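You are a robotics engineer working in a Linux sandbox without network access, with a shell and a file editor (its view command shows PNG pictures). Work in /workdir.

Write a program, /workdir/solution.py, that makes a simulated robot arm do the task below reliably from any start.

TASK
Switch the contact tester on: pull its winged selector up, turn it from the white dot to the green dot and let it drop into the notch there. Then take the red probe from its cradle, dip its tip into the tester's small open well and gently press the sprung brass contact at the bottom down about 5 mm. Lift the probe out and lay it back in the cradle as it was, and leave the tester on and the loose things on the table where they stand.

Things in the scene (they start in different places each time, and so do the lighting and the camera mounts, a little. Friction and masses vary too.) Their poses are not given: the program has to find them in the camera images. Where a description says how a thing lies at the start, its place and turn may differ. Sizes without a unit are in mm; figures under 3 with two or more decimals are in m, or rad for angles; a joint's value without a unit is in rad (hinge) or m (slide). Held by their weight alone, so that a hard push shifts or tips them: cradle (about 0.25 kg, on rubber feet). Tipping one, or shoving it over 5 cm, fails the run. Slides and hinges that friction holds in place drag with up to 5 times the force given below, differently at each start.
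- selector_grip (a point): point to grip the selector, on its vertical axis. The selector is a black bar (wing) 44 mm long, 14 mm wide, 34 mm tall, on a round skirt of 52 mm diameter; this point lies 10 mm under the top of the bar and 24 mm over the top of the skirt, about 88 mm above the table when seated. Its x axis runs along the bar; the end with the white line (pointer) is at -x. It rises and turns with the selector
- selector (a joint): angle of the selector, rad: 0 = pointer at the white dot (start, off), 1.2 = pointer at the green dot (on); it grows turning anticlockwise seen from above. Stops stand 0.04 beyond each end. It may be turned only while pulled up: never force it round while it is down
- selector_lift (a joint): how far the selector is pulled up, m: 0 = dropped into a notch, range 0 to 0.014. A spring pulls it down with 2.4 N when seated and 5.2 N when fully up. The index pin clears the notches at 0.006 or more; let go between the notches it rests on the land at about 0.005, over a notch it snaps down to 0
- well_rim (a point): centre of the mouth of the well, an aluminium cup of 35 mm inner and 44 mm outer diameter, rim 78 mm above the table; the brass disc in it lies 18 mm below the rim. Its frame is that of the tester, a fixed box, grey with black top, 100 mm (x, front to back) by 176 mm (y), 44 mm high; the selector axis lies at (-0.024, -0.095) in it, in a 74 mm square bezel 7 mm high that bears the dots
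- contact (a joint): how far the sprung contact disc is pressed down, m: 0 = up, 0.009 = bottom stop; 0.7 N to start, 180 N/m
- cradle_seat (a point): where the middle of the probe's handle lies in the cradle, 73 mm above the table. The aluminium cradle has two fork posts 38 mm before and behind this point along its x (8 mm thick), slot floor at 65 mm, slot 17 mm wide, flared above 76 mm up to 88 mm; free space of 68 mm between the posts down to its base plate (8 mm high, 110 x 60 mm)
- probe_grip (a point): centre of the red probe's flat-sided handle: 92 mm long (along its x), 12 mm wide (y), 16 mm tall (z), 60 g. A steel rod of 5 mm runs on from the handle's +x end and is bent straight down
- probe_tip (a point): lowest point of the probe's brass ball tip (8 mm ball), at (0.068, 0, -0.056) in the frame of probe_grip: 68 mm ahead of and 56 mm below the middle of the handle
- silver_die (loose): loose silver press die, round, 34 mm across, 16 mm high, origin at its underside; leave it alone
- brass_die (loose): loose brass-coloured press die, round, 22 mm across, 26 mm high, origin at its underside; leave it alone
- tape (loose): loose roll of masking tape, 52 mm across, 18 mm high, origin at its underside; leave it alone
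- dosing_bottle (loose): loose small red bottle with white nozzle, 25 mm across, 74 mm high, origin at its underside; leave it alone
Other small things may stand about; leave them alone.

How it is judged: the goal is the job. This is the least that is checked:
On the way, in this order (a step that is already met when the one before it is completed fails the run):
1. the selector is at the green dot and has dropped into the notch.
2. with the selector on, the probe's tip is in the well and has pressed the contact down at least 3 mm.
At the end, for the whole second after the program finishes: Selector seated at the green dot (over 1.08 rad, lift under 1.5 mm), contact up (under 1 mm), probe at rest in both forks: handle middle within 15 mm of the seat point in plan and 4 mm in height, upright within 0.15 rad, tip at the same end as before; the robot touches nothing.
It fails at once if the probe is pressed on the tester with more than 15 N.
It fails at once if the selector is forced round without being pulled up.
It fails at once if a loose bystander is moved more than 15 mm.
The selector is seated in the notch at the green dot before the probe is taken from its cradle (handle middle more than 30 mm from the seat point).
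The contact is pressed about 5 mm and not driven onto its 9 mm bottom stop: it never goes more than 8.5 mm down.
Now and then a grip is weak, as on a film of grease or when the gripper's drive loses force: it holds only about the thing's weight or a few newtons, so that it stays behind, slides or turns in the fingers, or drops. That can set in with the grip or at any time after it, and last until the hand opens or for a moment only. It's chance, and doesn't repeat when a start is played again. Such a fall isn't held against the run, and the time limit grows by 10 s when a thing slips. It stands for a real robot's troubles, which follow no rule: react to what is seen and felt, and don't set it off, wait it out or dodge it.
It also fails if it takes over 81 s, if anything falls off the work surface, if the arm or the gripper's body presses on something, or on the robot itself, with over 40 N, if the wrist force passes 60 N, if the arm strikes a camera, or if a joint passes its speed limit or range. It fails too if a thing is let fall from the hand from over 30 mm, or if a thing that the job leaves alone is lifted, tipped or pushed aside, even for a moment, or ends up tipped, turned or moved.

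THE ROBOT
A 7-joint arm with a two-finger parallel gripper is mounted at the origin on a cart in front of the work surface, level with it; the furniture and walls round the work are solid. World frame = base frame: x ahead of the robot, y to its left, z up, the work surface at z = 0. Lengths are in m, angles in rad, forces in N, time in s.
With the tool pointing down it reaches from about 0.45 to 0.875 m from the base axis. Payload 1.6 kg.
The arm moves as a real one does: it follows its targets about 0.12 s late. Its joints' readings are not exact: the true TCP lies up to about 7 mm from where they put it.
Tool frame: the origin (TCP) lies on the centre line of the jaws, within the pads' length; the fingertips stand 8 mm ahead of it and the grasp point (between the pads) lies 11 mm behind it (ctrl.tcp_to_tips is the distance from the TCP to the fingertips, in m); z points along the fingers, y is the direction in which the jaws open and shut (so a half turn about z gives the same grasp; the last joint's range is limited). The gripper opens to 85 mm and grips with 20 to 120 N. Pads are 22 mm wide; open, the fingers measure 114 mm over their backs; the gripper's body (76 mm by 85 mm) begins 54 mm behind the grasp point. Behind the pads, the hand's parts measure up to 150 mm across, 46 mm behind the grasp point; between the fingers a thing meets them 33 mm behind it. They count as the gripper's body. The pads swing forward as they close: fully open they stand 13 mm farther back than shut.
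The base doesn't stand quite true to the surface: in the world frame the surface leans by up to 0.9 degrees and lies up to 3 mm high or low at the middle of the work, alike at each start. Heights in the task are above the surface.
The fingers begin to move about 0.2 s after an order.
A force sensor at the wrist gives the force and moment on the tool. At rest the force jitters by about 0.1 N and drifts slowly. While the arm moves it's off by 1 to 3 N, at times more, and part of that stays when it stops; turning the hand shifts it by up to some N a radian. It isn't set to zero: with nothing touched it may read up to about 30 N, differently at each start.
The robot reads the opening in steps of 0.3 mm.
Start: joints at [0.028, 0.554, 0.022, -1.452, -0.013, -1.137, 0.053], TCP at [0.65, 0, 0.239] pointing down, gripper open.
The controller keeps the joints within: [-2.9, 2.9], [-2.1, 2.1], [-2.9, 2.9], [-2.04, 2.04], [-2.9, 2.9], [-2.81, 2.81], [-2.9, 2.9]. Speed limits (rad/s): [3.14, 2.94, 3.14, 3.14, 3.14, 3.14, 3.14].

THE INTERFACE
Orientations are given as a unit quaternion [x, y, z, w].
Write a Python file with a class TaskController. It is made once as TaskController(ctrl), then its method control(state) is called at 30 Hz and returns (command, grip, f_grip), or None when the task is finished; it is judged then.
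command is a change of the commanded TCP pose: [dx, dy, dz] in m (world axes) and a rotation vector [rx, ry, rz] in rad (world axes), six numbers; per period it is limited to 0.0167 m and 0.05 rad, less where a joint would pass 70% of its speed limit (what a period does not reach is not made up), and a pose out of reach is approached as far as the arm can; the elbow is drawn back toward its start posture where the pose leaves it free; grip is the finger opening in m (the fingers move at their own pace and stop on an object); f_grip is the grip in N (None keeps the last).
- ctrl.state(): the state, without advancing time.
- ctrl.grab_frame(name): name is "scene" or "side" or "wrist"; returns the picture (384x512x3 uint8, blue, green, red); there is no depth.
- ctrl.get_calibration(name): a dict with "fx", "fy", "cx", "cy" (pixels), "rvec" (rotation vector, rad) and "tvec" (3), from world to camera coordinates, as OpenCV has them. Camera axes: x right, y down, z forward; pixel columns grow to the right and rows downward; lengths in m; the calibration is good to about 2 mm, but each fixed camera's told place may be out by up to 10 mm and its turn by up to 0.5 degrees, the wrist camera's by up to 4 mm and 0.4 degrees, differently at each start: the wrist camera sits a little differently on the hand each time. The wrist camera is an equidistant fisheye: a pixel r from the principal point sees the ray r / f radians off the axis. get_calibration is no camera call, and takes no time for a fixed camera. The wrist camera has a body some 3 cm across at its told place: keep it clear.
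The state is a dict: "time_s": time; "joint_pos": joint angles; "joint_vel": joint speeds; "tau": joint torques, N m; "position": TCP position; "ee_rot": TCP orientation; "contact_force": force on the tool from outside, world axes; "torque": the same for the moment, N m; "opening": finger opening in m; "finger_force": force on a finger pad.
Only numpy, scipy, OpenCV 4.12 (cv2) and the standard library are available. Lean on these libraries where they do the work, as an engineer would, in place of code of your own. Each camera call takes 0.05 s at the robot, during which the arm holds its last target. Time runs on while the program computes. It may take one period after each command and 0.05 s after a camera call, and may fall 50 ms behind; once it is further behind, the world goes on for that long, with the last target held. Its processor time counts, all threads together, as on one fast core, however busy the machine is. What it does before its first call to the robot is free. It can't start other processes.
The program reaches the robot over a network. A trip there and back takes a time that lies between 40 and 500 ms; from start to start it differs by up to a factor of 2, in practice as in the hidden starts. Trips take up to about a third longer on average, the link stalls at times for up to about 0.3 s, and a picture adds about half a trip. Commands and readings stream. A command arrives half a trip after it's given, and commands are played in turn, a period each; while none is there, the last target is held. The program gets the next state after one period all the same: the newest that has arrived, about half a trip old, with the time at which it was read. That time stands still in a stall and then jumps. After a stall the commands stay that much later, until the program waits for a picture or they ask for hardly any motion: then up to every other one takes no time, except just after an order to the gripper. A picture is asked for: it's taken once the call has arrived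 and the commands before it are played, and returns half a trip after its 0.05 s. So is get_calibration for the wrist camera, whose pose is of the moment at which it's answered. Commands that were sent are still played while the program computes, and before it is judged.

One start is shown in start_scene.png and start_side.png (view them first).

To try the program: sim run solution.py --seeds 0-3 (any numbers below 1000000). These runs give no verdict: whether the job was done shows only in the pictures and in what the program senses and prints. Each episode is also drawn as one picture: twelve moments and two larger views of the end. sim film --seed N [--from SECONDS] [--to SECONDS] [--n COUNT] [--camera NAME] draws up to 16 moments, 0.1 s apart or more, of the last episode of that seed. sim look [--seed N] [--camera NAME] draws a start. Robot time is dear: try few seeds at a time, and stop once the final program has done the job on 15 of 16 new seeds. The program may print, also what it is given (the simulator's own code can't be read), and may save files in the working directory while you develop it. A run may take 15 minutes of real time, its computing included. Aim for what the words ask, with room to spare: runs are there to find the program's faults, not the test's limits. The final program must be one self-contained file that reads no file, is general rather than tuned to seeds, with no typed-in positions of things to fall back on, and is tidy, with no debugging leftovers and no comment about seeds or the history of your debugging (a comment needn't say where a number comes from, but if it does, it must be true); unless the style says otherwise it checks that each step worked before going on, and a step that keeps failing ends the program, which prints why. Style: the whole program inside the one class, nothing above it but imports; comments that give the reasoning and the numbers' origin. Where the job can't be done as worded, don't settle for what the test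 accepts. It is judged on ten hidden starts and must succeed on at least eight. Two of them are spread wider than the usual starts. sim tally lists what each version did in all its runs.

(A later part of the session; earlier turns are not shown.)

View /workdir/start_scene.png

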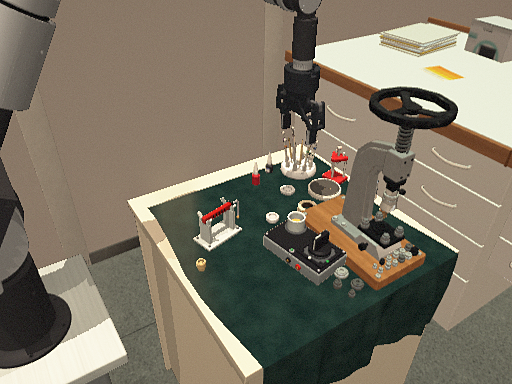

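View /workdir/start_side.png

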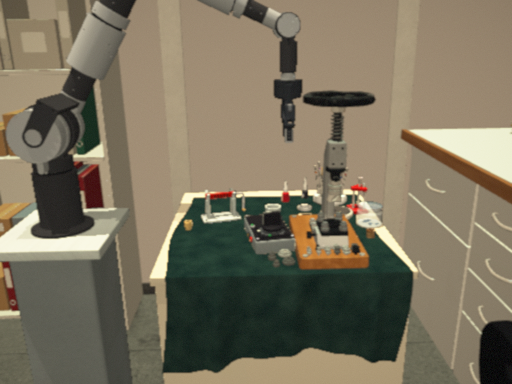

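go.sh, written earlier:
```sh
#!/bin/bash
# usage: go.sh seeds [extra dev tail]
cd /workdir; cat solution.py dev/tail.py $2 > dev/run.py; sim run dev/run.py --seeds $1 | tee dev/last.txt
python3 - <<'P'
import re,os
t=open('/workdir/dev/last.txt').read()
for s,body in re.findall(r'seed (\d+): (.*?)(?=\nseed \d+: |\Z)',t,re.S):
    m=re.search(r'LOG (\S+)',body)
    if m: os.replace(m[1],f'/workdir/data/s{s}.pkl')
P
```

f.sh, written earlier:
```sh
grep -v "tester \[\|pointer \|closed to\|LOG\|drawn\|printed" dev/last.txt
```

```bash
cd /workdir && cat -n solution.py | sed -n 1,420p
```

```bash
cd /workdir && cat -n solution.py | sed -n 420,900p; cat dev/tail.py; cat go.sh f.sh
```

```text
     1	import itertools
     2	from types import SimpleNamespace
     3	
     4	import cv2
     5	import numpy as np
     6	from scipy.ndimage import map_coordinates
     7	from scipy.optimize import least_squares
     8	from scipy.spatial import cKDTree
     9	from scipy.spatial.transform import Rotation
    10	
    11	
    12	class TaskController:
    13	    """Switches the contact tester on, presses its contact with the probe and lays the probe back.
    14	
    15	    The job is written as generators that yield one pose command per period. Poses are 4x4
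    16	    matrices. The "hand" frame is the tool frame turned z-up, so that a hand which grips a thing
    17	    from above has the thing's orientation. All places come from the wrist camera: it rides on
    18	    the hand, so the error of the joint readings largely cancels between seeing and gripping.
    19	    """
    20	
    21	    RATE = 30
    22	    FLIP = np.diag([1.0, -1.0, -1.0, 1.0])
    23	    # Hand places for an overview. The first shows the whole front of the table; the others
    24	    # look farther back, or past the fingers when those hide something.
    25	    OUTLOOKS = ((0.49, 0.0, 0.37), (0.54, 0.0, 0.38), (0.46, 0.12, 0.34), (0.46, -0.12, 0.34))
    26	    # Room for the wrist, 0.3 m behind the TCP. Nearer to the base than WRIST_NEAR the elbow is at
    27	    # its limit. The press's hand wheel, triangulated from the fixed cameras, overhangs to x = 0.665.
    28	    WRIST_NEAR, WRIST_FAR = 0.45, 0.61
    29	
    30	    # The tester, in the frame of the well's rim; from the task's description.
    31	    RIM_HEIGHT = 0.078
    32	    DISC = np.array([0.0, 0.0, -0.018])
    33	    SELECTOR = np.array([-0.024, -0.095, 0.010])
    34	    ON = 1.2
    35	    # Round marks on the tester as (centre, radius), triangulated from wrist pictures. The white
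    36	    # dot is left out because the selector half hides it from most sides.
    37	    MARKS = {
    38	        "screw back left": ((0.0193, 0.0304, -0.0333), 0.003),
    39	        "screw front left": ((-0.0675, 0.0304, -0.0333), 0.003),
    40	        "screw front right": ((-0.0675, -0.1309, -0.0333), 0.003),
    41	        "screw back right": ((0.0193, -0.1309, -0.0333), 0.003),
    42	        "lamp": ((-0.0665, -0.0503, -0.0322), 0.006),
    43	        "green dot": ((-0.037, -0.1293, -0.0269), 0.0037),
    44	        "disc": (DISC, 0.004),
    45	    }
    46	    # Inner end of the white pointer line from the selector's grip point, measured in pictures.
    47	    POINTER = np.array([-0.0034, 0.0, 0.010])
    48	
    49	    # The probe, in the frame of its handle's middle; from the task's description.
    50	    SEAT_HEIGHT = 0.073
    51	    TIP = np.array([0.068, 0.0, -0.056])
    52	    BALL = np.array([0.068, 0.0, -0.052])
    53	    FORK = np.array([0.038, 0.0, -0.008])  # where the handle rests on the front fork
    54	    # The red part of the handle as fitted to pictures: a bar with chamfered edges that ends
    55	    # at the black collar. SECTION holds the (y, z) of its corners.
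    56	    RED_REAR, RED_FRONT = -0.046, 0.040
    57	    SECTION = np.array([(sy * y, sz * z) for y, z in ((0.0025, 0.008), (0.0058, 0.0046))
    58	                        for sy in (-1, 1) for sz in (-1, 1)])
    59	    # The steel rod puts the centre of mass about this far ahead of the middle (an estimate).
    60	    BALANCE = 0.009
    61	    # The probe's lowest point travels 12 mm above the tallest thing on its way, the selector.
    62	    CLEAR_HEIGHT = 0.110
    63	
    64	    class GiveUp(Exception):
    65	        """A step has failed for good."""
    66	
    67	    class Dropped(Exception):
    68	        """The probe has left the fingers."""
    69	
    70	    def __init__(self, ctrl):
    71	        self.ctrl = ctrl
    72	        self.state = None
    73	        self.wrenches, self.pinches = [], []  # wrist and finger forces, one entry per period
    74	        self.trip = None                      # network round trip
    75	        self.target = None                    # commanded hand pose
    76	        self.opening, self.squeeze = 0.085, 20.0
    77	        self.K = None                         # wrist camera matrix
    78	        self.told_mount = self.mount = None   # camera in the hand: as told, and as refined
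    79	        self.view = None                      # newest picture
    80	        self.views = []                       # pictures in which the tester's marks were found
    81	        self.tester = self.seat = None        # well's rim; probe as it lay in the cradle
    82	        self.seat_evidence = None             # how well its rod and ball showed there
    83	        self.gripped = self.held = None       # probe in the hand: at the last sound check, and now
    84	        self.girth = None                     # its apparent thickness when gripped
    85	        self.misses = 0                       # grips that didn't get hold of the handle
    86	        self.pressed = False
    87	        self.job = self.run()
    88	
    89	    def control(self, state):
    90	        self.state = state
    91	        self.wrenches.append(np.r_[state["contact_force"], state["torque"]])
    92	        self.pinches.append(state["finger_force"])
    93	        try:
    94	            return next(self.job), self.opening, self.squeeze
    95	        except StopIteration:
    96	            self.say("done: tester on, contact pressed, probe back in its cradle")
    97	        except self.GiveUp as why:
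    98	            self.say(f"stopped: {why}")
    99	        return None
   100	
   101	    def say(self, text):
   102	        print(f"{self.state['time_s']:5.1f} s  {text}")
   103	
   104	    # ------------------------------------------------------------------------------ the job
   105	
   106	    def run(self):
   107	        self.connect()
   108	        yield from self.survey()
   109	        yield from self.switch_on()
   110	        yield from self.test_contact()
   111	
   112	    def connect(self):
   113	        """Asks for the camera's place in the hand; the call also times one network trip."""
   114	        before = self.ctrl.state()["time_s"]
   115	        told = self.ctrl.get_calibration("wrist")
   116	        self.state = self.ctrl.state()
   117	        self.trip = float(np.clip(self.state["time_s"] - before, 0.07, 0.5))
   118	        self.K = np.array([[told["fx"], 0, told["cx"]], [0, told["fy"], told["cy"]], [0, 0, 1]])
   119	        self.target = self.hand()
   120	        self.mount = self.told_mount = np.linalg.inv(self.pose(told["tvec"], told["rvec"]) @ self.target)
   121	
   122	    def survey(self):
   123	        """Finds tester and probe to some 5 mm, enough to bring the camera close to each."""
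   124	        for place in self.OUTLOOKS:
   125	            yield from self.glide(self.pose(place))
   126	            view = yield from self.look()
   127	            if self.tester is None:
   128	                self.search_tester(view)
   129	            if self.seat is None:
   130	                self.search_probe(view)
   131	            if self.tester is not None and self.seat is not None:
   132	                return
   133	        raise self.GiveUp("can't find the " + ("tester" if self.tester is None else "probe"))
   134	
   135	    # ------------------------------------------------------------------------- the selector
   136	
   137	    def over_selector(self, angle, height):
   138	        return self.tester @ self.pose(self.SELECTOR + (0, 0, height), (0, 0, angle))
   139	
   140	    def switch_on(self):
   141	        # Two pictures with the hand at both ends of the turn show where the hand's axis lies
   142	        # in the camera. The told mount, up to 4 mm out, would make the turn bind.
   143	        yield from self.inspect_selector(self.ON)
   144	        angle = 0.0
   145	        for _ in range(6):
   146	            seen = self.read_selector((yield from self.inspect_selector(angle)))
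   147	            if seen is None:
   148	                self.say("can't see the selector's pointer")
   149	                continue
   150	            angle, lift = seen
   151	            self.say(f"selector at {angle:.2f} rad, {lift * 1000:.1f} mm up")
   152	            # In a notch the lift is 0, on the land 5 mm; the two readings stay well apart.
   153	            if angle > self.ON - 0.1 and lift < 0.0025:
   154	                return
   155	            # In the off notch the angle is known; gripping askew there would twist the pin.
   156	            start = (0.0, 0.0) if angle < 0.15 and lift < 0.004 else (min(angle, self.ON), 0.005)
   157	            angle = yield from self.work_selector(*start)
   158	            yield from self.release(0.04)
   159	            yield from self.glide(self.pose((0, 0, 0.04)) @ self.target, limit=30)
   160	            self.opening = 0.085
   161	        raise self.GiveUp("the selector won't go into the notch at the green dot")
   162	
   163	    def inspect_selector(self, angle):
   164	        """Takes a picture from above the selector and refines the tester's pose with it."""
   165	        for back in (0.0, 0.02, 0.04):
   166	            yield from self.travel(self.over_selector(angle, 0.06) @ self.pose((-back, 0, 0)))
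   167	            view = yield from self.look(0.1)
   168	            if self.refine_tester(view):
   169	                return view
   170	        raise self.GiveUp("can't make out the tester from close by")
   171	
   172	    def work_selector(self, angle, lift):
   173	        """Grips, pulls, turns and lowers the selector. Returns the angle the hand got to."""
   174	        # The TCP goes 8 mm under the grip point, which leaves the fingertips 8 mm over the skirt.
   175	        self.opening = 0.04
   176	        if not (yield from self.travel(self.over_selector(angle, lift - 0.008), speed=0.1, limit=8)):
   177	            return angle
   178	        idle = yield from self.feel()
   179	        # The least grip force is ample for a 5 N spring and can force the least.
   180	        if not 0.011 < (yield from self.close(20)) < 0.017:
   181	            self.say("missed the selector's 14 mm bar")
   182	            return angle
   183	        # 11 mm is well over the 6 mm that free the pin and short of the stop at 14 mm.
   184	        yield from self.glide(self.target @ self.pose((0, 0, 0.011 - lift)), speed=0.03, limit=25)
   185	        for _ in range(4):
   186	            # Turn only when the spring's pull (4.6 N here) is felt and the pointer isn't seen low.
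   187	            seen = self.read_selector((yield from self.look()), angle)
   188	            loaded = yield from self.feel(0.1)
   189	            if self.grip_is_weak() or idle[2] - loaded[2] < 2.5 or (seen is not None and seen[1] < 0.008):
   190	                self.say("the selector isn't held up firmly")
   191	                break
   192	            angle = yield from self.turn_selector(angle, loaded)
   193	            if angle > self.ON - 0.001:
   194	                yield from self.hold(0.2)
   195	                yield from self.glide(self.target @ self.pose((0, 0, -0.0105)), speed=0.03)
   196	                break
   197	        return angle
   198	
   199	    def turn_selector(self, first, loaded):
   200	        """Turns toward the green dot until there, or until the selector slips or binds."""
   201	        start, angle = self.target, first
   202	        for share in self.ramp(0.4 + 1.3 * (self.ON - first)):
   203	            felt = self.wrench(3) - loaded
   204	            # A free turn takes under 0.1 N m, but the sensor's zero was seen to shift by 0.3 N m
   205	            # a radian. A moment against the turn beyond that means the pin is caught: ease off.
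   206	            if -felt[5] > 0.2 + 0.35 * (angle - first) or np.linalg.norm(felt[:2]) > 25:
   207	                self.say("the selector binds")
   208	                angle = max(first, angle - 0.25)
   209	                yield from self.glide(start @ self.pose(turn=(0, 0, angle - first)), limit=50)
   210	                break
   211	            # Over the off notch even a small loss of pull matters, since the pin could re-enter.
   212	            if self.grip_is_weak(1) or felt[2] > (1.3 if angle < 0.2 else 2.5):
   213	                self.say("the selector's pull has eased")
   214	                break
   215	            angle = first + share * (self.ON - first)
   216	            yield self.send(start @ self.pose(turn=(0, 0, angle - first)))
   217	        return angle
   218	
   219	    # ---------------------------------------------------------------------------- the probe
   220	
   221	    def test_contact(self):
   222	        """Each round starts from where the probe is seen to lie and ends with it in the cradle.
   223	
   224	        A weak grip thus costs one round: the probe is laid back and gripped afresh.
   225	        """
   226	        probe = yield from self.measure_seat()
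   227	        for _ in range(7):
   228	            try:
   229	                if (yield from self.pick_up(probe)) and self.in_cradle(probe) and not self.pressed:
   230	                    yield from self.dip()
   231	                if self.held is not None:
   232	                    yield from self.lay_down()
   233	                    probe = yield from self.inspect_cradle()
   234	                else:
   235	                    probe = None
   236	            except self.Dropped:
   237	                self.say("the probe has dropped out of the fingers")
   238	                probe = None
   239	                yield from self.back_off()
   240	            if probe is None:
   241	                probe = yield from self.find_fallen()
   242	            if self.pressed and self.is_seated(probe):
   243	                return
   244	        raise self.GiveUp("the probe won't lie right in its cradle" if self.pressed else "can't press the contact")
   245	
   246	    def height(self, point):
   247	        """Height over the table, whose level and lean are taken from the tester."""
   248	        return self.tester[:3, 2] @ (point - self.tester[:3, 3]) + self.RIM_HEIGHT
   249	
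   250	    def in_cradle(self, probe):
   251	        return np.linalg.norm((probe - self.seat)[:3, 3]) < 0.025
   252	
   253	    def is_seated(self, probe):
   254	        shift, turn = self.change(self.seat, probe)
   255	        return np.linalg.norm(shift[:2]) < 0.008 and abs(shift[2]) < 0.004 and np.linalg.norm(turn) < 0.13
   256	
   257	    def is_sideways(self):
   258	        """Whether the jaws hold the handle across its 16 mm, as when picked up off the table."""
   259	        return abs(self.held[1, 1]) < 0.5
   260	
   261	    def is_upright(self):
   262	        return self.held[1, 1] > 0.5
   263	
   264	    def may_lean(self, hand):
   265	        """Whether a leaning hand leaves the wrist room, or at least no less than an upright one."""
   266	        tcp, wrist = self.apply(hand, [(0, 0, 0), (0, 0, 0.3)])[:, :2]
   267	        return (hand[2, 2] > np.cos(0.55) and wrist[0] < max(self.WRIST_FAR, tcp[0])
   268	                and np.linalg.norm(wrist) > min(self.WRIST_NEAR, np.linalg.norm(tcp)))
   269	
   270	    def look_at_seat(self, aside=0.0):
   271	        self.opening = 0.06
   272	        yield from self.travel(self.seat @ self.pose((0, aside, 0.08)))
   273	        return (yield from self.look(0.1))
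   274	
   275	    def measure_seat(self):
   276	        """Measures the probe's starting pose, to which it is later returned."""
   277	        up = self.tester[:3, 2]
   278	        self.seat[:3, :3] = Rotation.align_vectors(up, self.seat[:3, 2])[0].as_matrix() @ self.seat[:3, :3]
   279	        self.seat[:3, 3] += up * (self.SEAT_HEIGHT - self.height(self.seat[:3, 3]))
   280	        for aside in (0.0, 0.015, -0.03):
   281	            view = yield from self.look_at_seat(aside)
   282	            probe, _, gap = self.fit_probe([view], self.seat, (0.01, 0.01, 0.002, 0, 0, 0.2))
   283	            if gap < 0.9:  # a clean outline fits to under 0.5 pixel
   284	                self.seat, self.seat_evidence = probe, self.tip_evidence(view, probe)
   285	                return probe
   286	        raise self.GiveUp("can't make out the probe from close by")
   287	
   288	    def inspect_cradle(self):
   289	        """The probe's pose if it lies along the forks, upright or rolled; otherwise None."""
   290	        view = yield from self.look_at_seat()
   291	        probe, _, _ = self.fit_probe([view], self.seat, (0.01, 0.01, 0.002, 0, 0, 0.2))
   292	        probe, evidence = self.find_roll([view], probe)
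   293	        probe, _, gap = self.fit_probe([view], probe, (0.005, 0.005, 0.002, 0, 0, 0.1))
   294	        return probe if gap < 1.5 and evidence > self.seat_evidence - 1.0 else None
   295	
   296	    def grasp_for(self, probe):
   297	        """The hand pose that grips the handle from above, on its two most nearly upright faces."""
   298	        roll, pitch, yaw = Rotation.from_matrix(probe[:3, :3]).as_euler("xyz")
   299	        level_roll, level_pitch, _ = Rotation.from_matrix(self.seat[:3, :3]).as_euler("xyz")
   300	        # In the cradle the handle goes deep between the pads, 26 mm from their tips. Elsewhere
   301	        # the fingertips stop 2.5 mm short of its underside, as it may lie flat on something.
   302	        depth = 0.018 if self.in_cradle(probe) else -0.0045 if abs(np.sin(roll)) > 0.7 else -0.0025
   303	        # After a miss there a finger was probably blocked, so the grip moves along the handle,
   304	        # though no farther than still fits between the cradle's posts.
   305	        along = self.BALANCE if self.in_cradle(probe) else (self.BALANCE, -0.018, 0.018)[self.misses % 3]
   306	        # The closing pads square up a rolled handle, and one whose yaw is beyond the last joint's
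   307	        # range. Its pitch the hand follows as far as it has room to.
   308	        for share in np.linspace(1, 0, 11):
   309	            lean = Rotation.from_euler("xyz", (level_roll, level_pitch + share * (pitch - level_pitch), np.clip(yaw, -2.5, 2.5)))
   310	            grasp = self.pose(self.apply(probe, (along, 0, 0)), lean.as_rotvec()) @ self.pose((0, 0, -depth))
   311	            if self.may_lean(grasp):
   312	                break
   313	        return grasp
   314	
   315	    def pick_up(self, probe):
   316	        """Grips the handle and raises it. Returns whether it is held firmly and upright."""
   317	        grasp, cradled = self.grasp_for(probe), self.in_cradle(probe)
   318	        self.opening = 0.035 if cradled else 0.028
   319	        if not cradled or np.linalg.norm((self.target - grasp)[:2, 3]) > 0.025:
   320	            yield from self.travel(self.pose((0, 0, 0.15 - grasp[2, 3])) @ grasp)
   321	        if cradled:
   322	            arrived = yield from self.travel(grasp, speed=0.12, limit=8)
   323	        else:
   324	            # The arm is stiff, so the last part, where a finger may meet something, is slow.
   325	            arrived = yield from self.travel(self.pose((0, 0, 0.02)) @ grasp, speed=0.1, limit=6)
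   326	            arrived = arrived and (yield from self.set_down(grasp, 0.015)) < 0.005
   327	        width = (yield from self.close(50)) if arrived else 0.0
   328	        if not 0.009 < width < 0.019:
   329	            self.say("missed the probe's handle")
   330	            self.misses += 1
   331	            yield from self.back_off()
   332	            return False
   333	        yield from self.note_grip(probe, width)
   334	        # A first check while the probe is still within the forks, or just off the table.
   335	        yield from self.glide(self.pose((0, 0, 0.012)) @ self.target, speed=0.06)
   336	        if (yield from self.check_grip()):
   337	            yield from self.rise()
   338	            return (yield from self.check_grip(lenient=True)) and self.is_upright()
   339	        if not cradled:
   340	            yield from self.set_down(grasp, 0.015)
   341	            yield from self.back_off()
   342	        return False
   343	
   344	    def note_grip(self, probe, width):
   345	        """Records how the probe sits in the hand, as the reference for later checks."""
   346	        view = yield from self.look(0)
   347	        # The pads have centred and squared the handle; its place and pitch between them remain.
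   348	        # The opening, 12 or 16 mm, tells which faces they bear on.
   349	        held = np.linalg.inv(view.hand) @ probe
   350	        roll = np.copysign(np.pi / 2, held[2, 1]) if width > 0.014 else 0.0 if held[2, 2] > 0 else np.pi
   351	        self.held = self.pose(held[:3, 3] * (1, 0, 1), (0, -np.arcsin(held[2, 0]), 0)) @ self.pose(turn=(roll, 0, 0))
   352	        slack = (0.003, 0, 0.002, 0, 0.02, 0) if self.is_sideways() else (0.003, 0.002, 0, 0, 0, 0.02)
   353	        probe, self.girth, _ = self.fit_probe([view], view.hand @ self.held, slack)
   354	        self.held = self.gripped = np.linalg.inv(view.hand) @ probe
   355	
   356	    def check_grip(self, settle=0.1, lenient=False):
   357	        """Looks at the probe in the hand and tracks any slip. Returns whether the grip is sound.
   358	
   359	        If `lenient`, a slip that the dip can allow for passes as long as the pads press firmly.
   360	        """
   361	        view = yield from self.look(settle)
   362	        # It can only slide and turn in the plane of the pads.
   363	        slack = (0.004, 0.01, 0, 0, 0, 0.2) if self.is_sideways() else (0.004, 0, 0.01, 0, 0.2, 0)
   364	        fits = []
   365	        for pitch in (0.0, -0.5, 0.5):
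   366	            start = view.hand @ self.pose(turn=(0, pitch, 0)) @ self.held
   367	            fits.append(self.fit_probe([view], start, slack, self.girth))
   368	            if fits[-1][2] < 2.5:
   369	                break
   370	        probe, _, gap = min(fits, key=lambda fit: fit[2])
   371	        held = np.linalg.inv(view.hand) @ probe
   372	        if np.isinf(gap) or held[2, 3] < -0.04 or self.state["opening"] < 0.004:
   373	            raise self.Dropped
   374	        # The collar's edge is the sharpest tell-tale: in a sound grip it stays within 3 pixels,
   375	        # while changing light moves the fitted pose by up to about 2 mm and 0.07 rad.
   376	        was, now = (self.project(self.mount, self.apply(pose, (self.RED_FRONT, 0, 0))) for pose in (self.gripped, held))
   377	        shift, turn = map(np.linalg.norm, self.change(self.gripped, held))
   378	        slipped = np.linalg.norm(now - was) > 4 or shift > 0.004 or turn > 0.13
   379	        self.held = held if slipped else self.gripped
   380	        if slipped:
   381	            self.say(f"the probe has slipped {shift * 1000:.0f} mm and {turn:.2f} rad in the fingers")
   382	        if self.grip_is_weak():
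   383	            self.say("the grip has gone weak")
   384	            return False
   385	        if slipped and not (lenient and shift < 0.007 and turn < 0.2):
   386	            return False
   387	        self.gripped = self.held
   388	        return True
   389	
   390	    def rise(self):
   391	        lowest = min(map(self.height, self.apply(self.target @ self.held, [self.TIP, (self.RED_REAR, 0, -0.008)])))
   392	        yield from self.glide(self.pose((0, 0, max(self.CLEAR_HEIGHT - lowest, 0))) @ self.target, speed=0.15)
   393	
   394	    def back_off(self):
   395	        """Opens the hand and takes it straight up, clear of everything on the table."""
   396	        self.held = None
   397	        yield from self.hold(self.lag())
   398	        yield from self.release(0.028)
   399	        self.target = self.hand()
   400	        yield from self.glide(self.pose((0, 0, max(0.15 - self.target[2, 3], 0))) @ self.target, limit=30)
   401	
   402	    def press_heading(self):
   403	        """The probe's yaw on the tester for the dip: as near to its yaw in the cradle as is safe."""
   404	        # Beyond 0.4 rad the fingers would come down toward the selector.
   405	        yaws = np.arange(-2.0, 0.41, 0.1)
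   406	        places = self.apply(self.tester, (self.BALANCE - self.TIP[0]) * np.c_[np.cos(yaws), np.sin(yaws), 0 * yaws])[:, :2]
   407	        local = np.linalg.inv(self.tester) @ self.seat
   408	        turning = np.abs(yaws - np.arctan2(local[1, 0], local[0, 0]))
   409	        # Inside 0.46 m the elbow is at its limit and must swing out; inside 0.41 m the arm
   410	        # no longer follows exactly.
   411	        reach = np.linalg.norm(places, axis=1)
   412	        cramped = 10 * np.maximum(0.46 - reach, 0) + 80 * np.maximum(0.415 - reach, 0)
   413	        crowded = 50 * np.maximum(0.09 - np.linalg.norm(places - self.seat[:2, 3], axis=1), 0)
   414	        last_joint = yaws + np.arctan2(self.tester[1, 0], self.tester[0, 0]) - np.arctan2(places[:, 1], places[:, 0])
   415	        return yaws[np.argmin(turning + cramped + crowded + 100 * (np.abs(last_joint) > 2.3))]
   416	
   417	    def dip(self):
   418	        """Carries the tip into the well, presses the contact and lifts the tip out again."""
   419	        heading = self.press_heading()
   420
```

```text
   420	
   421	        def tip_at(height):
   422	            tip = self.tester @ self.pose(self.DISC + (0, 0, height), (0, 0, heading))
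   423	            return tip @ self.pose(-self.TIP) @ np.linalg.inv(self.held)
   424	
   425	        arrived = yield from self.travel(tip_at(0.05), stop=self.grip_is_weak)
   426	        if not (yield from self.check_grip(0, lenient=True)) or not arrived:
   427	            return
   428	        self.refine_tester(self.view)
   429	        # The camera gives the disc's height to about 3 mm, so the slow part starts 6 mm over it.
   430	        if (yield from self.travel(tip_at(0.006), speed=0.08, limit=4)):
   431	            yield from self.press(tip_at(0)[2, 3])
   432	        yield from self.rise()
   433	
   434	    def press(self, expected):
   435	        """Creeps down until the tip is 5 mm under the level at which it met the disc.
   436	
   437	        That level is the one for which the spring's law (0.7 N + 180 N/m) best explains all
   438	        forces felt so far. The 0.7 N step marks it sharply against 0.1 N of jitter, and as the
   439	        depth is counted from it, the network's delay causes no overshoot.
   440	        """
   441	        idle = (yield from self.feel(0.4))[2]
   442	        levels = expected + np.arange(-0.009, 0.007, 0.0001)
   443	        prior = ((levels - expected) / 0.002) ** 2
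   444	        # The sensor's zero wanders by some 0.2 N, so each level gets the zero that suits it best;
   445	        # the 12 readings at rest count as readings without misfit.
   446	        count, total, squares = 12, np.zeros_like(levels), np.zeros_like(levels)
   447	        step = min(0.005, 0.002 / self.lag()) / self.RATE  # at most 2 mm of travel under way
   448	        settled = round(self.lag() * self.RATE)
   449	        still, extra = settled, 0.0
   450	        for _ in range(12 * self.RATE):
   451	            height = self.state["position"][2]
   452	            misfit = self.wrench(1)[2] - idle - np.where(levels > height, 0.7 + 180 * (levels - height), 0)
   453	            count, total, squares = count + 1, total + misfit, squares + misfit ** 2
   454	            level = levels[np.argmin(prior + (squares - total ** 2 / count) / 0.25 ** 2)]
   455	            if still >= settled:
   456	                offset = height - self.target[2, 3]
   457	            # The measured forces show that the grip gives about 0.6 mm; the hand goes that much further.
   458	            way = self.target[2, 3] + offset - (level - 0.0056 - extra)
   459	            if self.grip_is_weak():
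   460	                break
   461	            if still > settled + 9:
   462	                # Under 1.3 N at rest is hardly 3 mm: the grip gave more, so go on once, by 1.5 mm.
   463	                if extra or self.wrench(9)[2] - idle > 1.3:
   464	                    break
   465	                extra, way = 0.0015, way + 0.0015
   466	            # Whatever the estimate says, 1.9 N (6.7 mm) is the end.
   467	            if way > (0.0008 if still else 0.0001) and self.wrench(4)[2] - idle < 1.9:
   468	                still = 0
   469	                yield self.send(self.pose((0, 0, -min(way, step))) @ self.target)
   470	            else:
   471	                still += 1
   472	                yield np.zeros(6)
   473	        depth, force = level - height - 0.0006, self.wrench(9)[2] - idle
   474	        # 5 mm take 1.6 N, give or take the sensor's wander. If the probe gave way in the fingers,
   475	        # the hand's travel proves nothing and the force alone must show 4 mm.
   476	        sound = yield from self.check_grip(0)
   477	        self.pressed = depth > 0.0035 and force > (1.1 if sound else 1.45)
   478	        self.say(f"contact {'pressed' if self.pressed else 'not pressed properly:'} {depth * 1000:.1f} mm with {force:.1f} N")
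   479	
   480	    def laying_poses(self):
   481	        """The hand poses at which the held probe first meets the forks, and lies in both."""
   482	        roll, pitch, _ = Rotation.from_matrix(self.held[:3, :3]).as_euler("xyz")
   483	        to_hand = np.linalg.inv(self.held)
   484	        if not self.is_upright():
   485	            # A level hand doesn't fit over the table, but one rolled by 1.05 rad does, and by
   486	            # 0.87 rad over the tester. That tips the handle past its diagonal, so it settles in
   487	            # the flared forks a quarter turn nearer to upright, and the next grip squares it.
   488	            tester = self.apply(np.linalg.inv(self.seat) @ self.tester, self.SELECTOR / 2)
   489	            side = np.sign(roll) if self.is_sideways() else -np.sign(tester[1])
   490	            lean = 0.87 if np.hypot(tester[0], tester[1] - 0.09 * side) < 0.16 else 1.05
   491	            hand = self.seat @ self.pose((0, 0, 0.006), (roll - side * lean, 0, 0)) @ to_hand
   492	            return hand, hand
   493	        # The hand leans to undo a slip in pitch, as far as it has room to. With the rest, the
   494	        # handle meets one fork first and is turned in the pads about it as the hand goes on down.
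   495	        fork = self.FORK * (np.copysign(1, pitch), 1, 1)
   496	        for share in np.linspace(0, 1, 11):
   497	            tilted = self.seat @ self.pose(fork, (0, share * pitch, 0)) @ self.pose(-fork)
   498	            if self.may_lean(tilted @ to_hand):
   499	                break
   500	        pinched = (-self.held[0, 3] / self.held[0, 0], 0, 0)
   501	        return tilted @ to_hand, self.pose(self.apply(self.seat - tilted, pinched)) @ tilted @ to_hand
   502	
   503	    def lay_down(self):
   504	        """Lowers the probe, however it sits in the hand, into the forks and lets go."""
   505	
   506	        def over_forks(height):
   507	            return self.pose(height * self.seat[:3, 2]) @ self.laying_poses()[0]
   508	
   509	        for attempt in range(3):
   510	            if not self.in_cradle(self.target @ self.held):
   511	                yield from self.travel(over_forks(self.CLEAR_HEIGHT - self.SEAT_HEIGHT - self.TIP[2]))
   512	                yield from self.check_grip(0)
   513	                # 26 mm up, the handle is still 3 mm over the forks' tops.
   514	                yield from self.travel(over_forks(0.026), speed=0.15, limit=5)
   515	            # Stopped a little short, it is within the flare and will slide home when let go.
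   516	            if (yield from self.set_down(over_forks(0), 0.025)) < 0.005 * (attempt + 1):
   517	                break
   518	            self.say("the probe has caught on the cradle")
   519	            yield from self.rise()
   520	        else:
   521	            raise self.GiveUp("the probe won't go down into the forks")
   522	        touching, lying = self.laying_poses()
   523	        if touching[2, 3] - lying[2, 3] > 0.002:
   524	            self.squeeze = 20.0
   525	            yield from self.hold(0.2)
   526	            yield from self.set_down(lying, 0.02, limit=10)
   527	        self.held = None
   528	        yield from self.release(0.035)
   529	        yield from self.glide(self.target @ self.pose((0, 0, 0.05)), speed=0.15, limit=30)
   530	
   531	    def find_fallen(self):
   532	        """Locates a probe that lies anywhere, from an overview and two close pictures."""
   533	        self.opening = 0.085
   534	        for place in self.OUTLOOKS:
   535	            yield from self.glide(self.pose(place))
   536	            views = [(yield from self.look())]
   537	            guesses = self.handle_guesses(views[0], 0.04, 0.04)[:2]
   538	            if guesses:
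   539	                break
   540	        else:
   541	            raise self.GiveUp("can't see where the probe has fallen")
   542	        # The close pictures lie 80 mm apart for depth, between the arm's inner reach and the
   543	        # tall things at the back of the table.
   544	        x, y, _ = guesses[0][:3, 3]
   545	        for aside in (-0.04, 0.04):
   546	            yield from self.glide(self.pose((np.clip(x - 0.04, 0.42, 0.57), y + aside, 0.19)))
   547	            views.append((yield from self.look(0.3)))
   548	        # The handle's middle is the point on the overview's ray that the close pictures agree on.
   549	        eye = (views[0].hand @ self.mount)[:3, 3]
   550	        ray = guesses[0][:3, 3] - eye
   551	        middle = min((eye + ray * (z - eye[2]) / ray[2] for z in np.arange(0, 0.12, 0.005)),
   552	                     key=lambda point: sum(self.nearest_outline(view, point)[1] for view in views[1:]))
   553	        found = []
   554	        for start in guesses:  # the tip at one end, or at the other
   555	            start[:3, 3] = middle
   556	            found.append(self.find_roll(views, self.fit_probe(views, start, (0.03, 0.03, 0.03, 0, 0.5, 0.5))[0]))
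   557	        probe, _, gap = self.fit_probe(views, max(found, key=lambda entry: entry[1])[0], (0.01, 0.01, 0.01, 0, 0.2, 0.2))
   558	        if gap > 3:
   559	            raise self.GiveUp("can't make out how the fallen probe lies")
   560	        self.say(f"probe found at {probe[:3, 3].round(3)}")
   561	        return probe
   562	
   563	    # ------------------------------------------------------------------- moving and feeling
   564	
   565	    @staticmethod
   566	    def pose(shift=(0, 0, 0), turn=(0, 0, 0)):
   567	        matrix = np.eye(4)
   568	        matrix[:3, :3] = cv2.Rodrigues(np.array(turn, float))[0]
   569	        matrix[:3, 3] = shift
   570	        return matrix
   571	
   572	    @staticmethod
   573	    def apply(pose, points):
   574	        return np.asarray(points) @ pose[:3, :3].T + pose[:3, 3]
   575	
   576	    @staticmethod
   577	    def change(start, end):
   578	        """Shift and rotation vector, in the outer frame's axes, from one pose to another."""
   579	        return end[:3, 3] - start[:3, 3], Rotation.from_matrix(end[:3, :3] @ start[:3, :3].T).as_rotvec()
   580	
   581	    def hand(self):
   582	        return self.pose(self.state["position"], Rotation.from_quat(self.state["ee_rot"]).as_rotvec()) @ self.FLIP
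   583	
   584	    def wrench(self, count):
   585	        return np.mean(self.wrenches[-count:], axis=0)
   586	
   587	    def grip_is_weak(self, count=6):
   588	        """Whether the pads have pressed far less than ordered for the last periods."""
   589	        return max(self.pinches[-count:]) < 0.6 * self.squeeze
   590	
   591	    def lag(self):
   592	        """Time until an order shows in the readings: the trip and twice the arm's 0.12 s."""
   593	        return self.trip + 0.25
   594	
   595	    def send(self, goal):
   596	        # Fingers that have closed far beyond the handle's 12 mm hold nothing.
   597	        if self.held is not None and self.state["opening"] < 0.004:
   598	            raise self.Dropped
   599	        step = np.concatenate(self.change(self.target, goal))
   600	        self.target = goal
   601	        return step
   602	
   603	    def ramp(self, seconds):
   604	        """Shares of a move per period, with a smooth start and stop; peak speed pi/2 of the mean."""
   605	        count = int(np.ceil(max(seconds, 0.1) * self.RATE))
   606	        return (1 - np.cos(np.pi * np.arange(1, count + 1) / count)) / 2
   607	
   608	    def hold(self, seconds):
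   609	        for _ in range(round(seconds * self.RATE)):
   610	            yield np.zeros(6)
   611	
   612	    def feel(self, seconds=0.2):
   613	        """Mean wrench at rest. The sensor's zero wanders, so only differences are ever used."""
   614	        yield from self.hold(seconds)
   615	        return self.wrench(round(seconds * self.RATE))
   616	
   617	    def glide(self, goal, speed=0.3, limit=15, stop=None):
   618	        """Commands a straight move. Returns False if `stop` or a force over `limit` ended it."""
   619	        start, idle = self.target, self.wrench(4)
   620	        shift, turn = self.change(start, goal)
   621	        way, angle = np.linalg.norm(shift), np.linalg.norm(turn)
   622	        # 1.3 rad/s stays under the command limit of 1.5; the roots keep to 1 m/s^2 and 6 rad/s^2.
   623	        for share in self.ramp(max(np.pi / 2 * max(way / speed, angle / 1.3), 2.2 * np.sqrt(way), 0.9 * np.sqrt(angle))):
   624	            if stop is not None and stop():
   625	                return False
   626	            force = np.linalg.norm((self.wrench(3) - idle)[:3])
   627	            if force > limit:
   628	                self.say(f"move ended by a force of {force:.0f} N")
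   629	                return False
   630	            step = self.pose(turn=share * turn) @ start
   631	            step[:3, 3] = start[:3, 3] + share * shift
   632	            yield self.send(step)
   633	        return True
   634	
   635	    def travel(self, goal, speed=0.3, limit=15, stop=None):
   636	        """Glides through free space, comes to rest and makes up what the joint limits took away."""
   637	        for _ in range(4):
   638	            if not (yield from self.glide(goal, speed, limit, stop)):
   639	                return False
   640	            yield from self.hold(self.lag())
   641	            for _ in range(self.RATE):
   642	                if np.abs(self.state["joint_vel"]).max() < 0.03:
   643	                    break
   644	                yield np.zeros(6)
   645	            self.target = self.hand()
   646	            shift, turn = self.change(self.target, goal)
   647	            if np.linalg.norm(shift) < 0.002 and np.linalg.norm(turn) < 0.012:
   648	                return True
   649	        # Near the base the elbow's limit leaves a rest; a few mm are within every step's margin.
   650	        if np.linalg.norm(shift) < 0.005 and np.linalg.norm(turn) < 0.04:
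   651	            return True
   652	        raise self.GiveUp("the arm can't reach where it has to go")
   653	
   654	    def set_down(self, goal, speed, limit=4):
   655	        """Lowers until the goal or a touch. Returns how far over the goal the hand stopped."""
   656	        if not (yield from self.glide(goal, speed, limit)):
   657	            # Take back the commands that were under way, so as not to go on pressing.
   658	            excess = self.state["position"][2] + 0.0005 - self.target[2, 3]
   659	            yield from self.glide(self.pose((0, 0, excess)) @ self.target, limit=50)
   660	        yield from self.hold(self.lag())
   661	        return self.state["position"][2] - goal[2, 3]
   662	
   663	    def close(self, force):
   664	        """Closes until the pads bear, and returns the opening."""
   665	        self.opening, self.squeeze = 0.0, force
   666	        yield from self.hold(self.lag())
   667	        for _ in range(self.RATE):
   668	            if min(self.pinches[-4:]) > 0.6 * force:
   669	                break
   670	            yield np.zeros(6)
   671	        return self.state["opening"]
   672	
   673	    def release(self, opening):
   674	        self.opening = opening
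   675	        for _ in range(2 * self.RATE):
< truncated lines 257-319 >
...           tester = self.pose((origins[k].real, origins[k].imag, self.RIM_HEIGHT), (0, 0, np.angle(turns[k])))
   739	            top = self.apply(tester, [(-0.05, y, -0.034) for y in np.linspace(-0.04, 0.01, 5)])
   740	            if self.sample(brass, view, self.apply(tester, self.DISC))[0] > 0.3 and np.median(self.sample(light, view, top)) < 130:
   741	                if len(self.find_marks(view, tester, 0.005)) >= 4:
   742	                    self.tester = tester
   743	                    self.refine_tester(view)
   744	                    return
   745	
   746	    def find_marks(self, view, tester, reach):
   747	        """Pixel centres of the marks that show whole within `reach` of where the pose puts them."""
   748	        camera = view.hand @ self.mount
   749	        light = view.image.max(axis=2)
   750	        copper = (view.image[..., 2] - view.image[..., 1]) / (view.image[..., 2] + 20)  # the disc's centre spot
   751	        marks = {}
   752	        for name, (point, radius) in self.MARKS.items():
   753	            world = self.apply(tester, point)
   754	            scale = self.K[0, 0] / np.linalg.norm(world - camera[:3, 3])
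   755	            centre = self.round_spot(copper if name == "disc" else light, self.project(camera, world)[0], radius * scale, reach * scale)
   756	            if centre is not None:
   757	                marks[name] = centre
   758	        return marks
   759	
   760	    @staticmethod
   761	    def round_spot(layer, guess, radius, reach):
   762	        """Centre of a bright round spot near a pixel. Several thresholds cope with any light."""
   763	        if not (0 < guess[0] < layer.shape[1] and 0 < guess[1] < layer.shape[0]):
   764	            return None
   765	        middle, half = np.round(guess), int(radius + reach + 4)
   766	        patch = cv2.getRectSubPix(layer, (2 * half + 1, 2 * half + 1), tuple(middle))
   767	        patch = cv2.resize(cv2.GaussianBlur(patch, (0, 0), 0.6), None, fx=4, fy=4, interpolation=cv2.INTER_CUBIC)
   768	        found = []
   769	        for level in np.linspace(np.percentile(patch, 20), patch.max(), 10)[2:-2]:
   770	            for line in cv2.findContours((patch > level).astype(np.uint8), cv2.RETR_EXTERNAL, cv2.CHAIN_APPROX_NONE)[0]:
   771	                line = ((line + 0.5) / 4 - 0.5 + middle - half).astype(np.float32)
   772	                moments = cv2.moments(line)
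   773	                size = np.sqrt(moments["m00"] / np.pi)
   774	                if 0.65 * radius < size < 1.3 * radius + 0.5 and size > 0.8 * cv2.minEnclosingCircle(line)[1]:
   775	                    centre = np.array([moments["m10"], moments["m01"]]) / moments["m00"]
   776	                    if np.linalg.norm(centre - guess) < reach:
   777	                        found.append(centre)
   778	        return np.median(found, axis=0) if len(found) >= 2 else None
   779	
   780	    def refine_tester(self, view):
   781	        """Adds a picture and fits the tester's pose and the camera's mount to all pictures so far."""
   782	        view.marks = self.find_marks(view, self.tester, 0.008)
   783	        if len(view.marks) < 3:
   784	            return False
   785	        self.views.append(view)
   786	        # Marks are good to 0.3 pixel. The joints' error changes with the arm's pose, so pictures
   787	        # count less the farther from here they were taken.
   788	        sets = [(old.hand, [self.MARKS[name][0] for name in old.marks], np.array(list(old.marks.values())),
   789	                 0.3 + 4 * np.linalg.norm((old.hand - view.hand)[:3, 3])) for old in self.views]
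   790	
   791	        def unpack(x):
   792	            return self.tester @ self.pose(x[:3], x[3:6]), self.told_mount @ self.pose(x[6:9], x[9:])
   793	
   794	        def misfit(x):
   795	            tester, mount = unpack(x)
   796	            errors = [((self.project(hand @ mount, self.apply(tester, points)) - pixels) / sigma).ravel()
   797	                      for hand, points, pixels, sigma in sets]
   798	            # Priors from the stated tolerances: camera mount, table's lean, table and TCP height.
   799	            priors = [x[6:9] / 0.002, x[9:] / 0.004, tester[:2, 2] / 0.015, [(tester[2, 3] - self.RIM_HEIGHT) / 0.006]]
   800	            return np.concatenate(errors + priors)
   801	
   802	        self.tester, self.mount = unpack(least_squares(misfit, np.zeros(12), loss="soft_l1", x_scale=0.001, ftol=1e-4).x)
   803	        return True
   804	
   805	    def read_selector(self, view, near=None):
   806	        """The selector's (angle, lift) from its pointer, or None.
   807	
   808	        A pattern of white line, dark flanks and dark beyond the line's inner end is tried at
   809	        every angle and lift. The outer end isn't used: it can merge with a bright background.
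   810	        The camera looks 20 to 30 degrees aslant, so 5 mm of lift move the line by 3 to 6 pixels.
   811	        """
   812	        line = [(x, 0, 0) for x in (-0.0008, -0.004, -0.008, -0.012, -0.015)]
   813	        around = [(0.0008, 0, 0), (0.003, 0, 0)] + [(x, y, 0) for x in (-0.003, -0.009, -0.014) for y in (-0.0028, 0.0028)]
   814	        angles = np.arange(-0.06, self.ON + 0.07, 0.02) if near is None else near + np.arange(-0.08, 0.09, 0.02)
   815	        lifts = np.arange(-0.003, 0.0151, 0.0005)
   816	        turned = np.array([self.apply(self.over_selector(angle, 0), self.POINTER + (line + around)) for angle in angles])
   817	        # On a log scale the line's edge against black outweighs a shadow's edge across it.
   818	        white = np.log(cv2.GaussianBlur(view.image.min(axis=2), (0, 0), 0.7) + 20)
   819	        seen = self.sample(white, view, turned[:, None] + lifts[:, None, None] * self.tester[:3, 2])
   820	        bright, dark = np.split(seen.reshape(len(angles), len(lifts), -1), [len(line)], axis=2)
   821	        contrast = bright.min(axis=2) - dark.max(axis=2)
   822	        best = np.unravel_index(np.argmax(contrast + bright.mean(axis=2) - dark.mean(axis=2)), contrast.shape)
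   823	        return (angles[best[0]], lifts[best[1]]) if contrast[best] > 0.15 else None
   824	
   825	    @staticmethod
   826	    def red_outlines(view):
   827	        """Outlines of the red things in a picture, to a third of a pixel."""
   828	        if view.red is None:
   829	            blue, green, red = cv2.split(cv2.GaussianBlur(view.image, (0, 0), 0.6))
   830	            excess = red - np.maximum(blue, green)
   831	            excess[green > blue + 0.17 * red] = 0  # wood and brass
   832	            # A sunlit handle blooms and tints black things round it red. So a pixel must be red in
   833	            # hue and also rise 0.3 of the way from the glow beside it to the best red nearby; the
   834	            # handle's shaded parts reach about half. This hollows wide things but keeps their outline.
   835	            glow, best = cv2.erode(excess, np.ones((19, 19))).clip(0), cv2.dilate(excess, np.ones((41, 41)))
   836	            redness = np.minimum(excess / (red + 15) / 0.4, (excess - glow) / (best - glow).clip(1) / 0.3)
   837	            redness = cv2.morphologyEx(redness, cv2.MORPH_CLOSE, np.ones((7, 7)))  # the handle's black ribs
   838	            mask = (cv2.resize(redness, None, fx=3, fy=3) > 1).astype(np.uint8)
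   839	            lines = cv2.findContours(mask, cv2.RETR_EXTERNAL, cv2.CHAIN_APPROX_NONE)[0]
   840	            view.red = [(line[::3, 0] + 0.5) / 3 - 0.5 for line in lines if cv2.contourArea(line) > 9 * 120]
   841	        return view.red
   842	
   843	    def nearest_outline(self, view, point):
   844	        """The red outline nearest to a point, and its middle's distance from it in pixels."""
   845	        pixel = self.project(view.hand @ self.mount, point)[0]
   846	        lines = [(line, np.linalg.norm(line.mean(axis=0) - pixel)) for line in self.red_outlines(view)]
   847	        return min(lines, key=lambda entry: entry[1], default=(None, 1000.0))
   848	
   849	    def handle_guesses(self, view, height, shortest):
   850	        """Level poses for each long, slim red thing, longest first, each with the tip at both ends."""
   851	        found = []
   852	        for line in self.red_outlines(view):
   853	            plan = self.cast(view.hand @ self.mount, line, height)[:, :2].astype(np.float32)
   854	            centre, sides, angle = cv2.minAreaRect(plan)
   855	            if shortest < max(sides) < 0.115 and 0.007 < min(sides) < 0.4 * max(sides):
   856	                yaw = np.radians(angle if sides[0] > sides[1] else angle - 90)
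   857	                found += [(max(sides), self.pose((*centre, height), (0, 0, yaw + end))) for end in (0, np.pi)]
   858	        return [guess for _, guess in sorted(found, key=lambda entry: -entry[0])]
   859	
   860	    def search_probe(self, view):
   861	        # The outline lies about 4 mm over the handle's axis, and the collar takes 6 mm off its front.
   862	        guesses = [guess @ self.pose((0.003, 0, -0.004)) for guess in self.handle_guesses(view, self.SEAT_HEIGHT + 0.004, 0.07)]
   863	        # Take it only when it's clear which end bears the tip.
   864	        evidence = np.reshape([self.tip_evidence(view, guess) for guess in guesses], (-1, 2))
   865	        margins = (evidence - evidence[:, ::-1]).ravel()
   866	        if guesses and margins.max() > 0.7:
   867	            self.seat = guesses[np.argmax(margins)]
   868	
   869	    def tip_evidence(self, view, probe):
   870	        """From 0 to 3: whether steel rod, brass ball and black collar show where a pose puts them."""
   871	        if view.layers is None:
   872	            light, dim = view.image.max(axis=2), view.image.min(axis=2)
   873	            steel = (dim > 0.75 * light) & (light > 70)
   874	            ball = cv2.dilate(cv2.blur(self.brass(view), (3, 3)), np.ones((9, 9)))  # the rod hides its middle
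   875	            black = (light < 90) & (view.image[..., 1] < view.image[..., 2] + 8)    # dark, but not the green cloth
   876	            view.layers = [layer.astype(np.float32) for layer in (steel, ball, black)]
   877	        rod = [(x, 0, 0) for x in np.linspace(0.054, 0.066, 3)] + [(0.068, 0, z) for z in np.linspace(-0.01, -0.04, 6)]
   878	        collar = [(0.044, y, z) for y, z in ((0, 0.004), (0, -0.004), (0.003, 0), (-0.003, 0))]
   879	        return sum(self.sample(layer, view, self.apply(probe, points)).mean()
   880	                   for layer, points in zip(view.layers, (rod, [self.BALL], collar)))
   881	
   882	    def find_roll(self, views, probe):
   883	        """Rolls a pose about the handle until rod and ball match. Returns it and its evidence."""
   884	        rolls = np.arange(-31, 32) * 0.1
   885	        poses = [probe @ self.pose(turn=(roll, 0, 0)) for roll in rolls]
   886	        scores = np.array([np.mean([self.tip_evidence(view, pose) for view in views]) for pose in poses])
   887	        # Of two about equally good answers, the unrolled one is the likelier.
   888	        best = np.argmax(scores + 0.3 * (rolls == 0))
   889	        return poses[best], scores[best]
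   890	
   891	    def silhouette(self, camera, probe, girth):
   892	        """Outline in the picture of the handle's red part."""
   893	        # The collar stands proud and hides the front of the edges that face away from the camera.
   894	        toward = self.apply(np.linalg.inv(probe), camera[:3, 3])[1:]
   895	        facing = self.SECTION @ toward / np.linalg.norm(toward)
   896	        along = np.linspace(self.RED_REAR, self.RED_FRONT - 0.45 * (facing.max() - facing), 4)
   897	        corners = np.c_[along.ravel(), np.tile(self.SECTION * girth, (4, 1))]
   898	        return cv2.convexHull(self.project(camera, self.apply(probe, corners)).astype(np.float32))
   899	
   900	    def fit_probe(self, views, start, slack, girth=None):


import pickle as _pk, os as _os, time as _tm
_Base = TaskController
class TaskController(_Base):
    def __init__(self, ctrl):
        self._log, self._pics, self._said = [], [], []
        super().__init__(ctrl)
    def say(self, text):
        self._said.append((self.state['time_s'], text)); super().say(text)
    def look(self, *a, **k):
        v = yield from super().look(*a, **k)
        self._pics.append(dict(image=v.image.astype(np.uint8), hand=v.hand, t=self.state['time_s'], opening=self.state['opening'],
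            **{n: getattr(self, n, None) for n in ('mount', 'told_mount', 'tester', 'seat', 'K', 'held')}))
        return v
    def fit_probe(self, views, start, slack, girth=None):
        p, g, gap = super().fit_probe(views, start, slack, girth)
        a, b = self.change(np.eye(4), np.linalg.inv(start) @ p)
        self.say(f"   . fit {'hand' if self.held is not None else ''} {(a*1000).round(1)} {b.round(2)} g {g:.2f} gap {gap:.2f}"); return p, g, gap
    def find_roll(self, views, probe):
        p, e = super().find_roll(views, probe); self.say(f"   . roll {Rotation.from_matrix(p[:3,:3]).as_euler('xyz').round(2)} ev {e:.2f} {self.seat_evidence:.2f}"); return p, e
    def press(self, expected):
        yield from super().press(expected); self.say(f"   . end {(self.state['position'][2]-expected)*1000:.1f} r {np.hypot(*self.state['position'][:2]):.3f}")
    def set_down(self, goal, speed, limit=4):
        r = yield from super().set_down(goal, speed, limit); self.say(f"   . short {r*1000:.1f}"); return r
    def read_selector(self, view, near=None):
        r = super().read_selector(view, near); self.say(f"   . sel {None if r is None else np.round(r,4)} marks {len(view.marks)}"); return r
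    _weak = False; _saved = False
    def control(self, state):
        w = self.opening == 0 and len(self.pinches) > 3 and 0.008 < state['opening'] < 0.017 and state['finger_force'] < 0.6 * self.squeeze and (self._weak or min(self.pinches[-3:]) > 0.6 * self.squeeze)
        if w != self._weak: print(f"{state['time_s']:5.1f} s  ** WEAK {w} {state['finger_force']:.1f}"); self._weak = w
        try:
            out = super().control(state)
        except Exception:
            import traceback; print(traceback.format_exc()); out = None
        self._log.append((dict(state), self.target.copy(), self.opening))
        if out is None or (state['time_s'] > 80 and not self._saved):
            self._saved = True
            name = '/workdir/data/r%s.pkl' % _os.urandom(3).hex()
            _pk.dump((self._log, self._pics, self._said), open(name, 'wb')); print('LOG', name)
        return out
#!/bin/bash
# usage: go.sh seeds [extra dev tail]
cd /workdir; cat solution.py dev/tail.py $2 > dev/run.py; sim run dev/run.py --seeds $1 | tee dev/last.txt
python3 - <<'P'
import re,os
t=open('/workdir/dev/last.txt').read()
for s,body in re.findall(r'seed (\d+): (.*?)(?=\nseed \d+: |\Z)',t,re.S):
    m=re.search(r'LOG (\S+)',body)
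    if m: os.replace(m[1],f'/workdir/data/s{s}.pkl')
P
grep -v "tester \[\|pointer \|closed to\|LOG\|drawn\|printed" dev/last.txt
```

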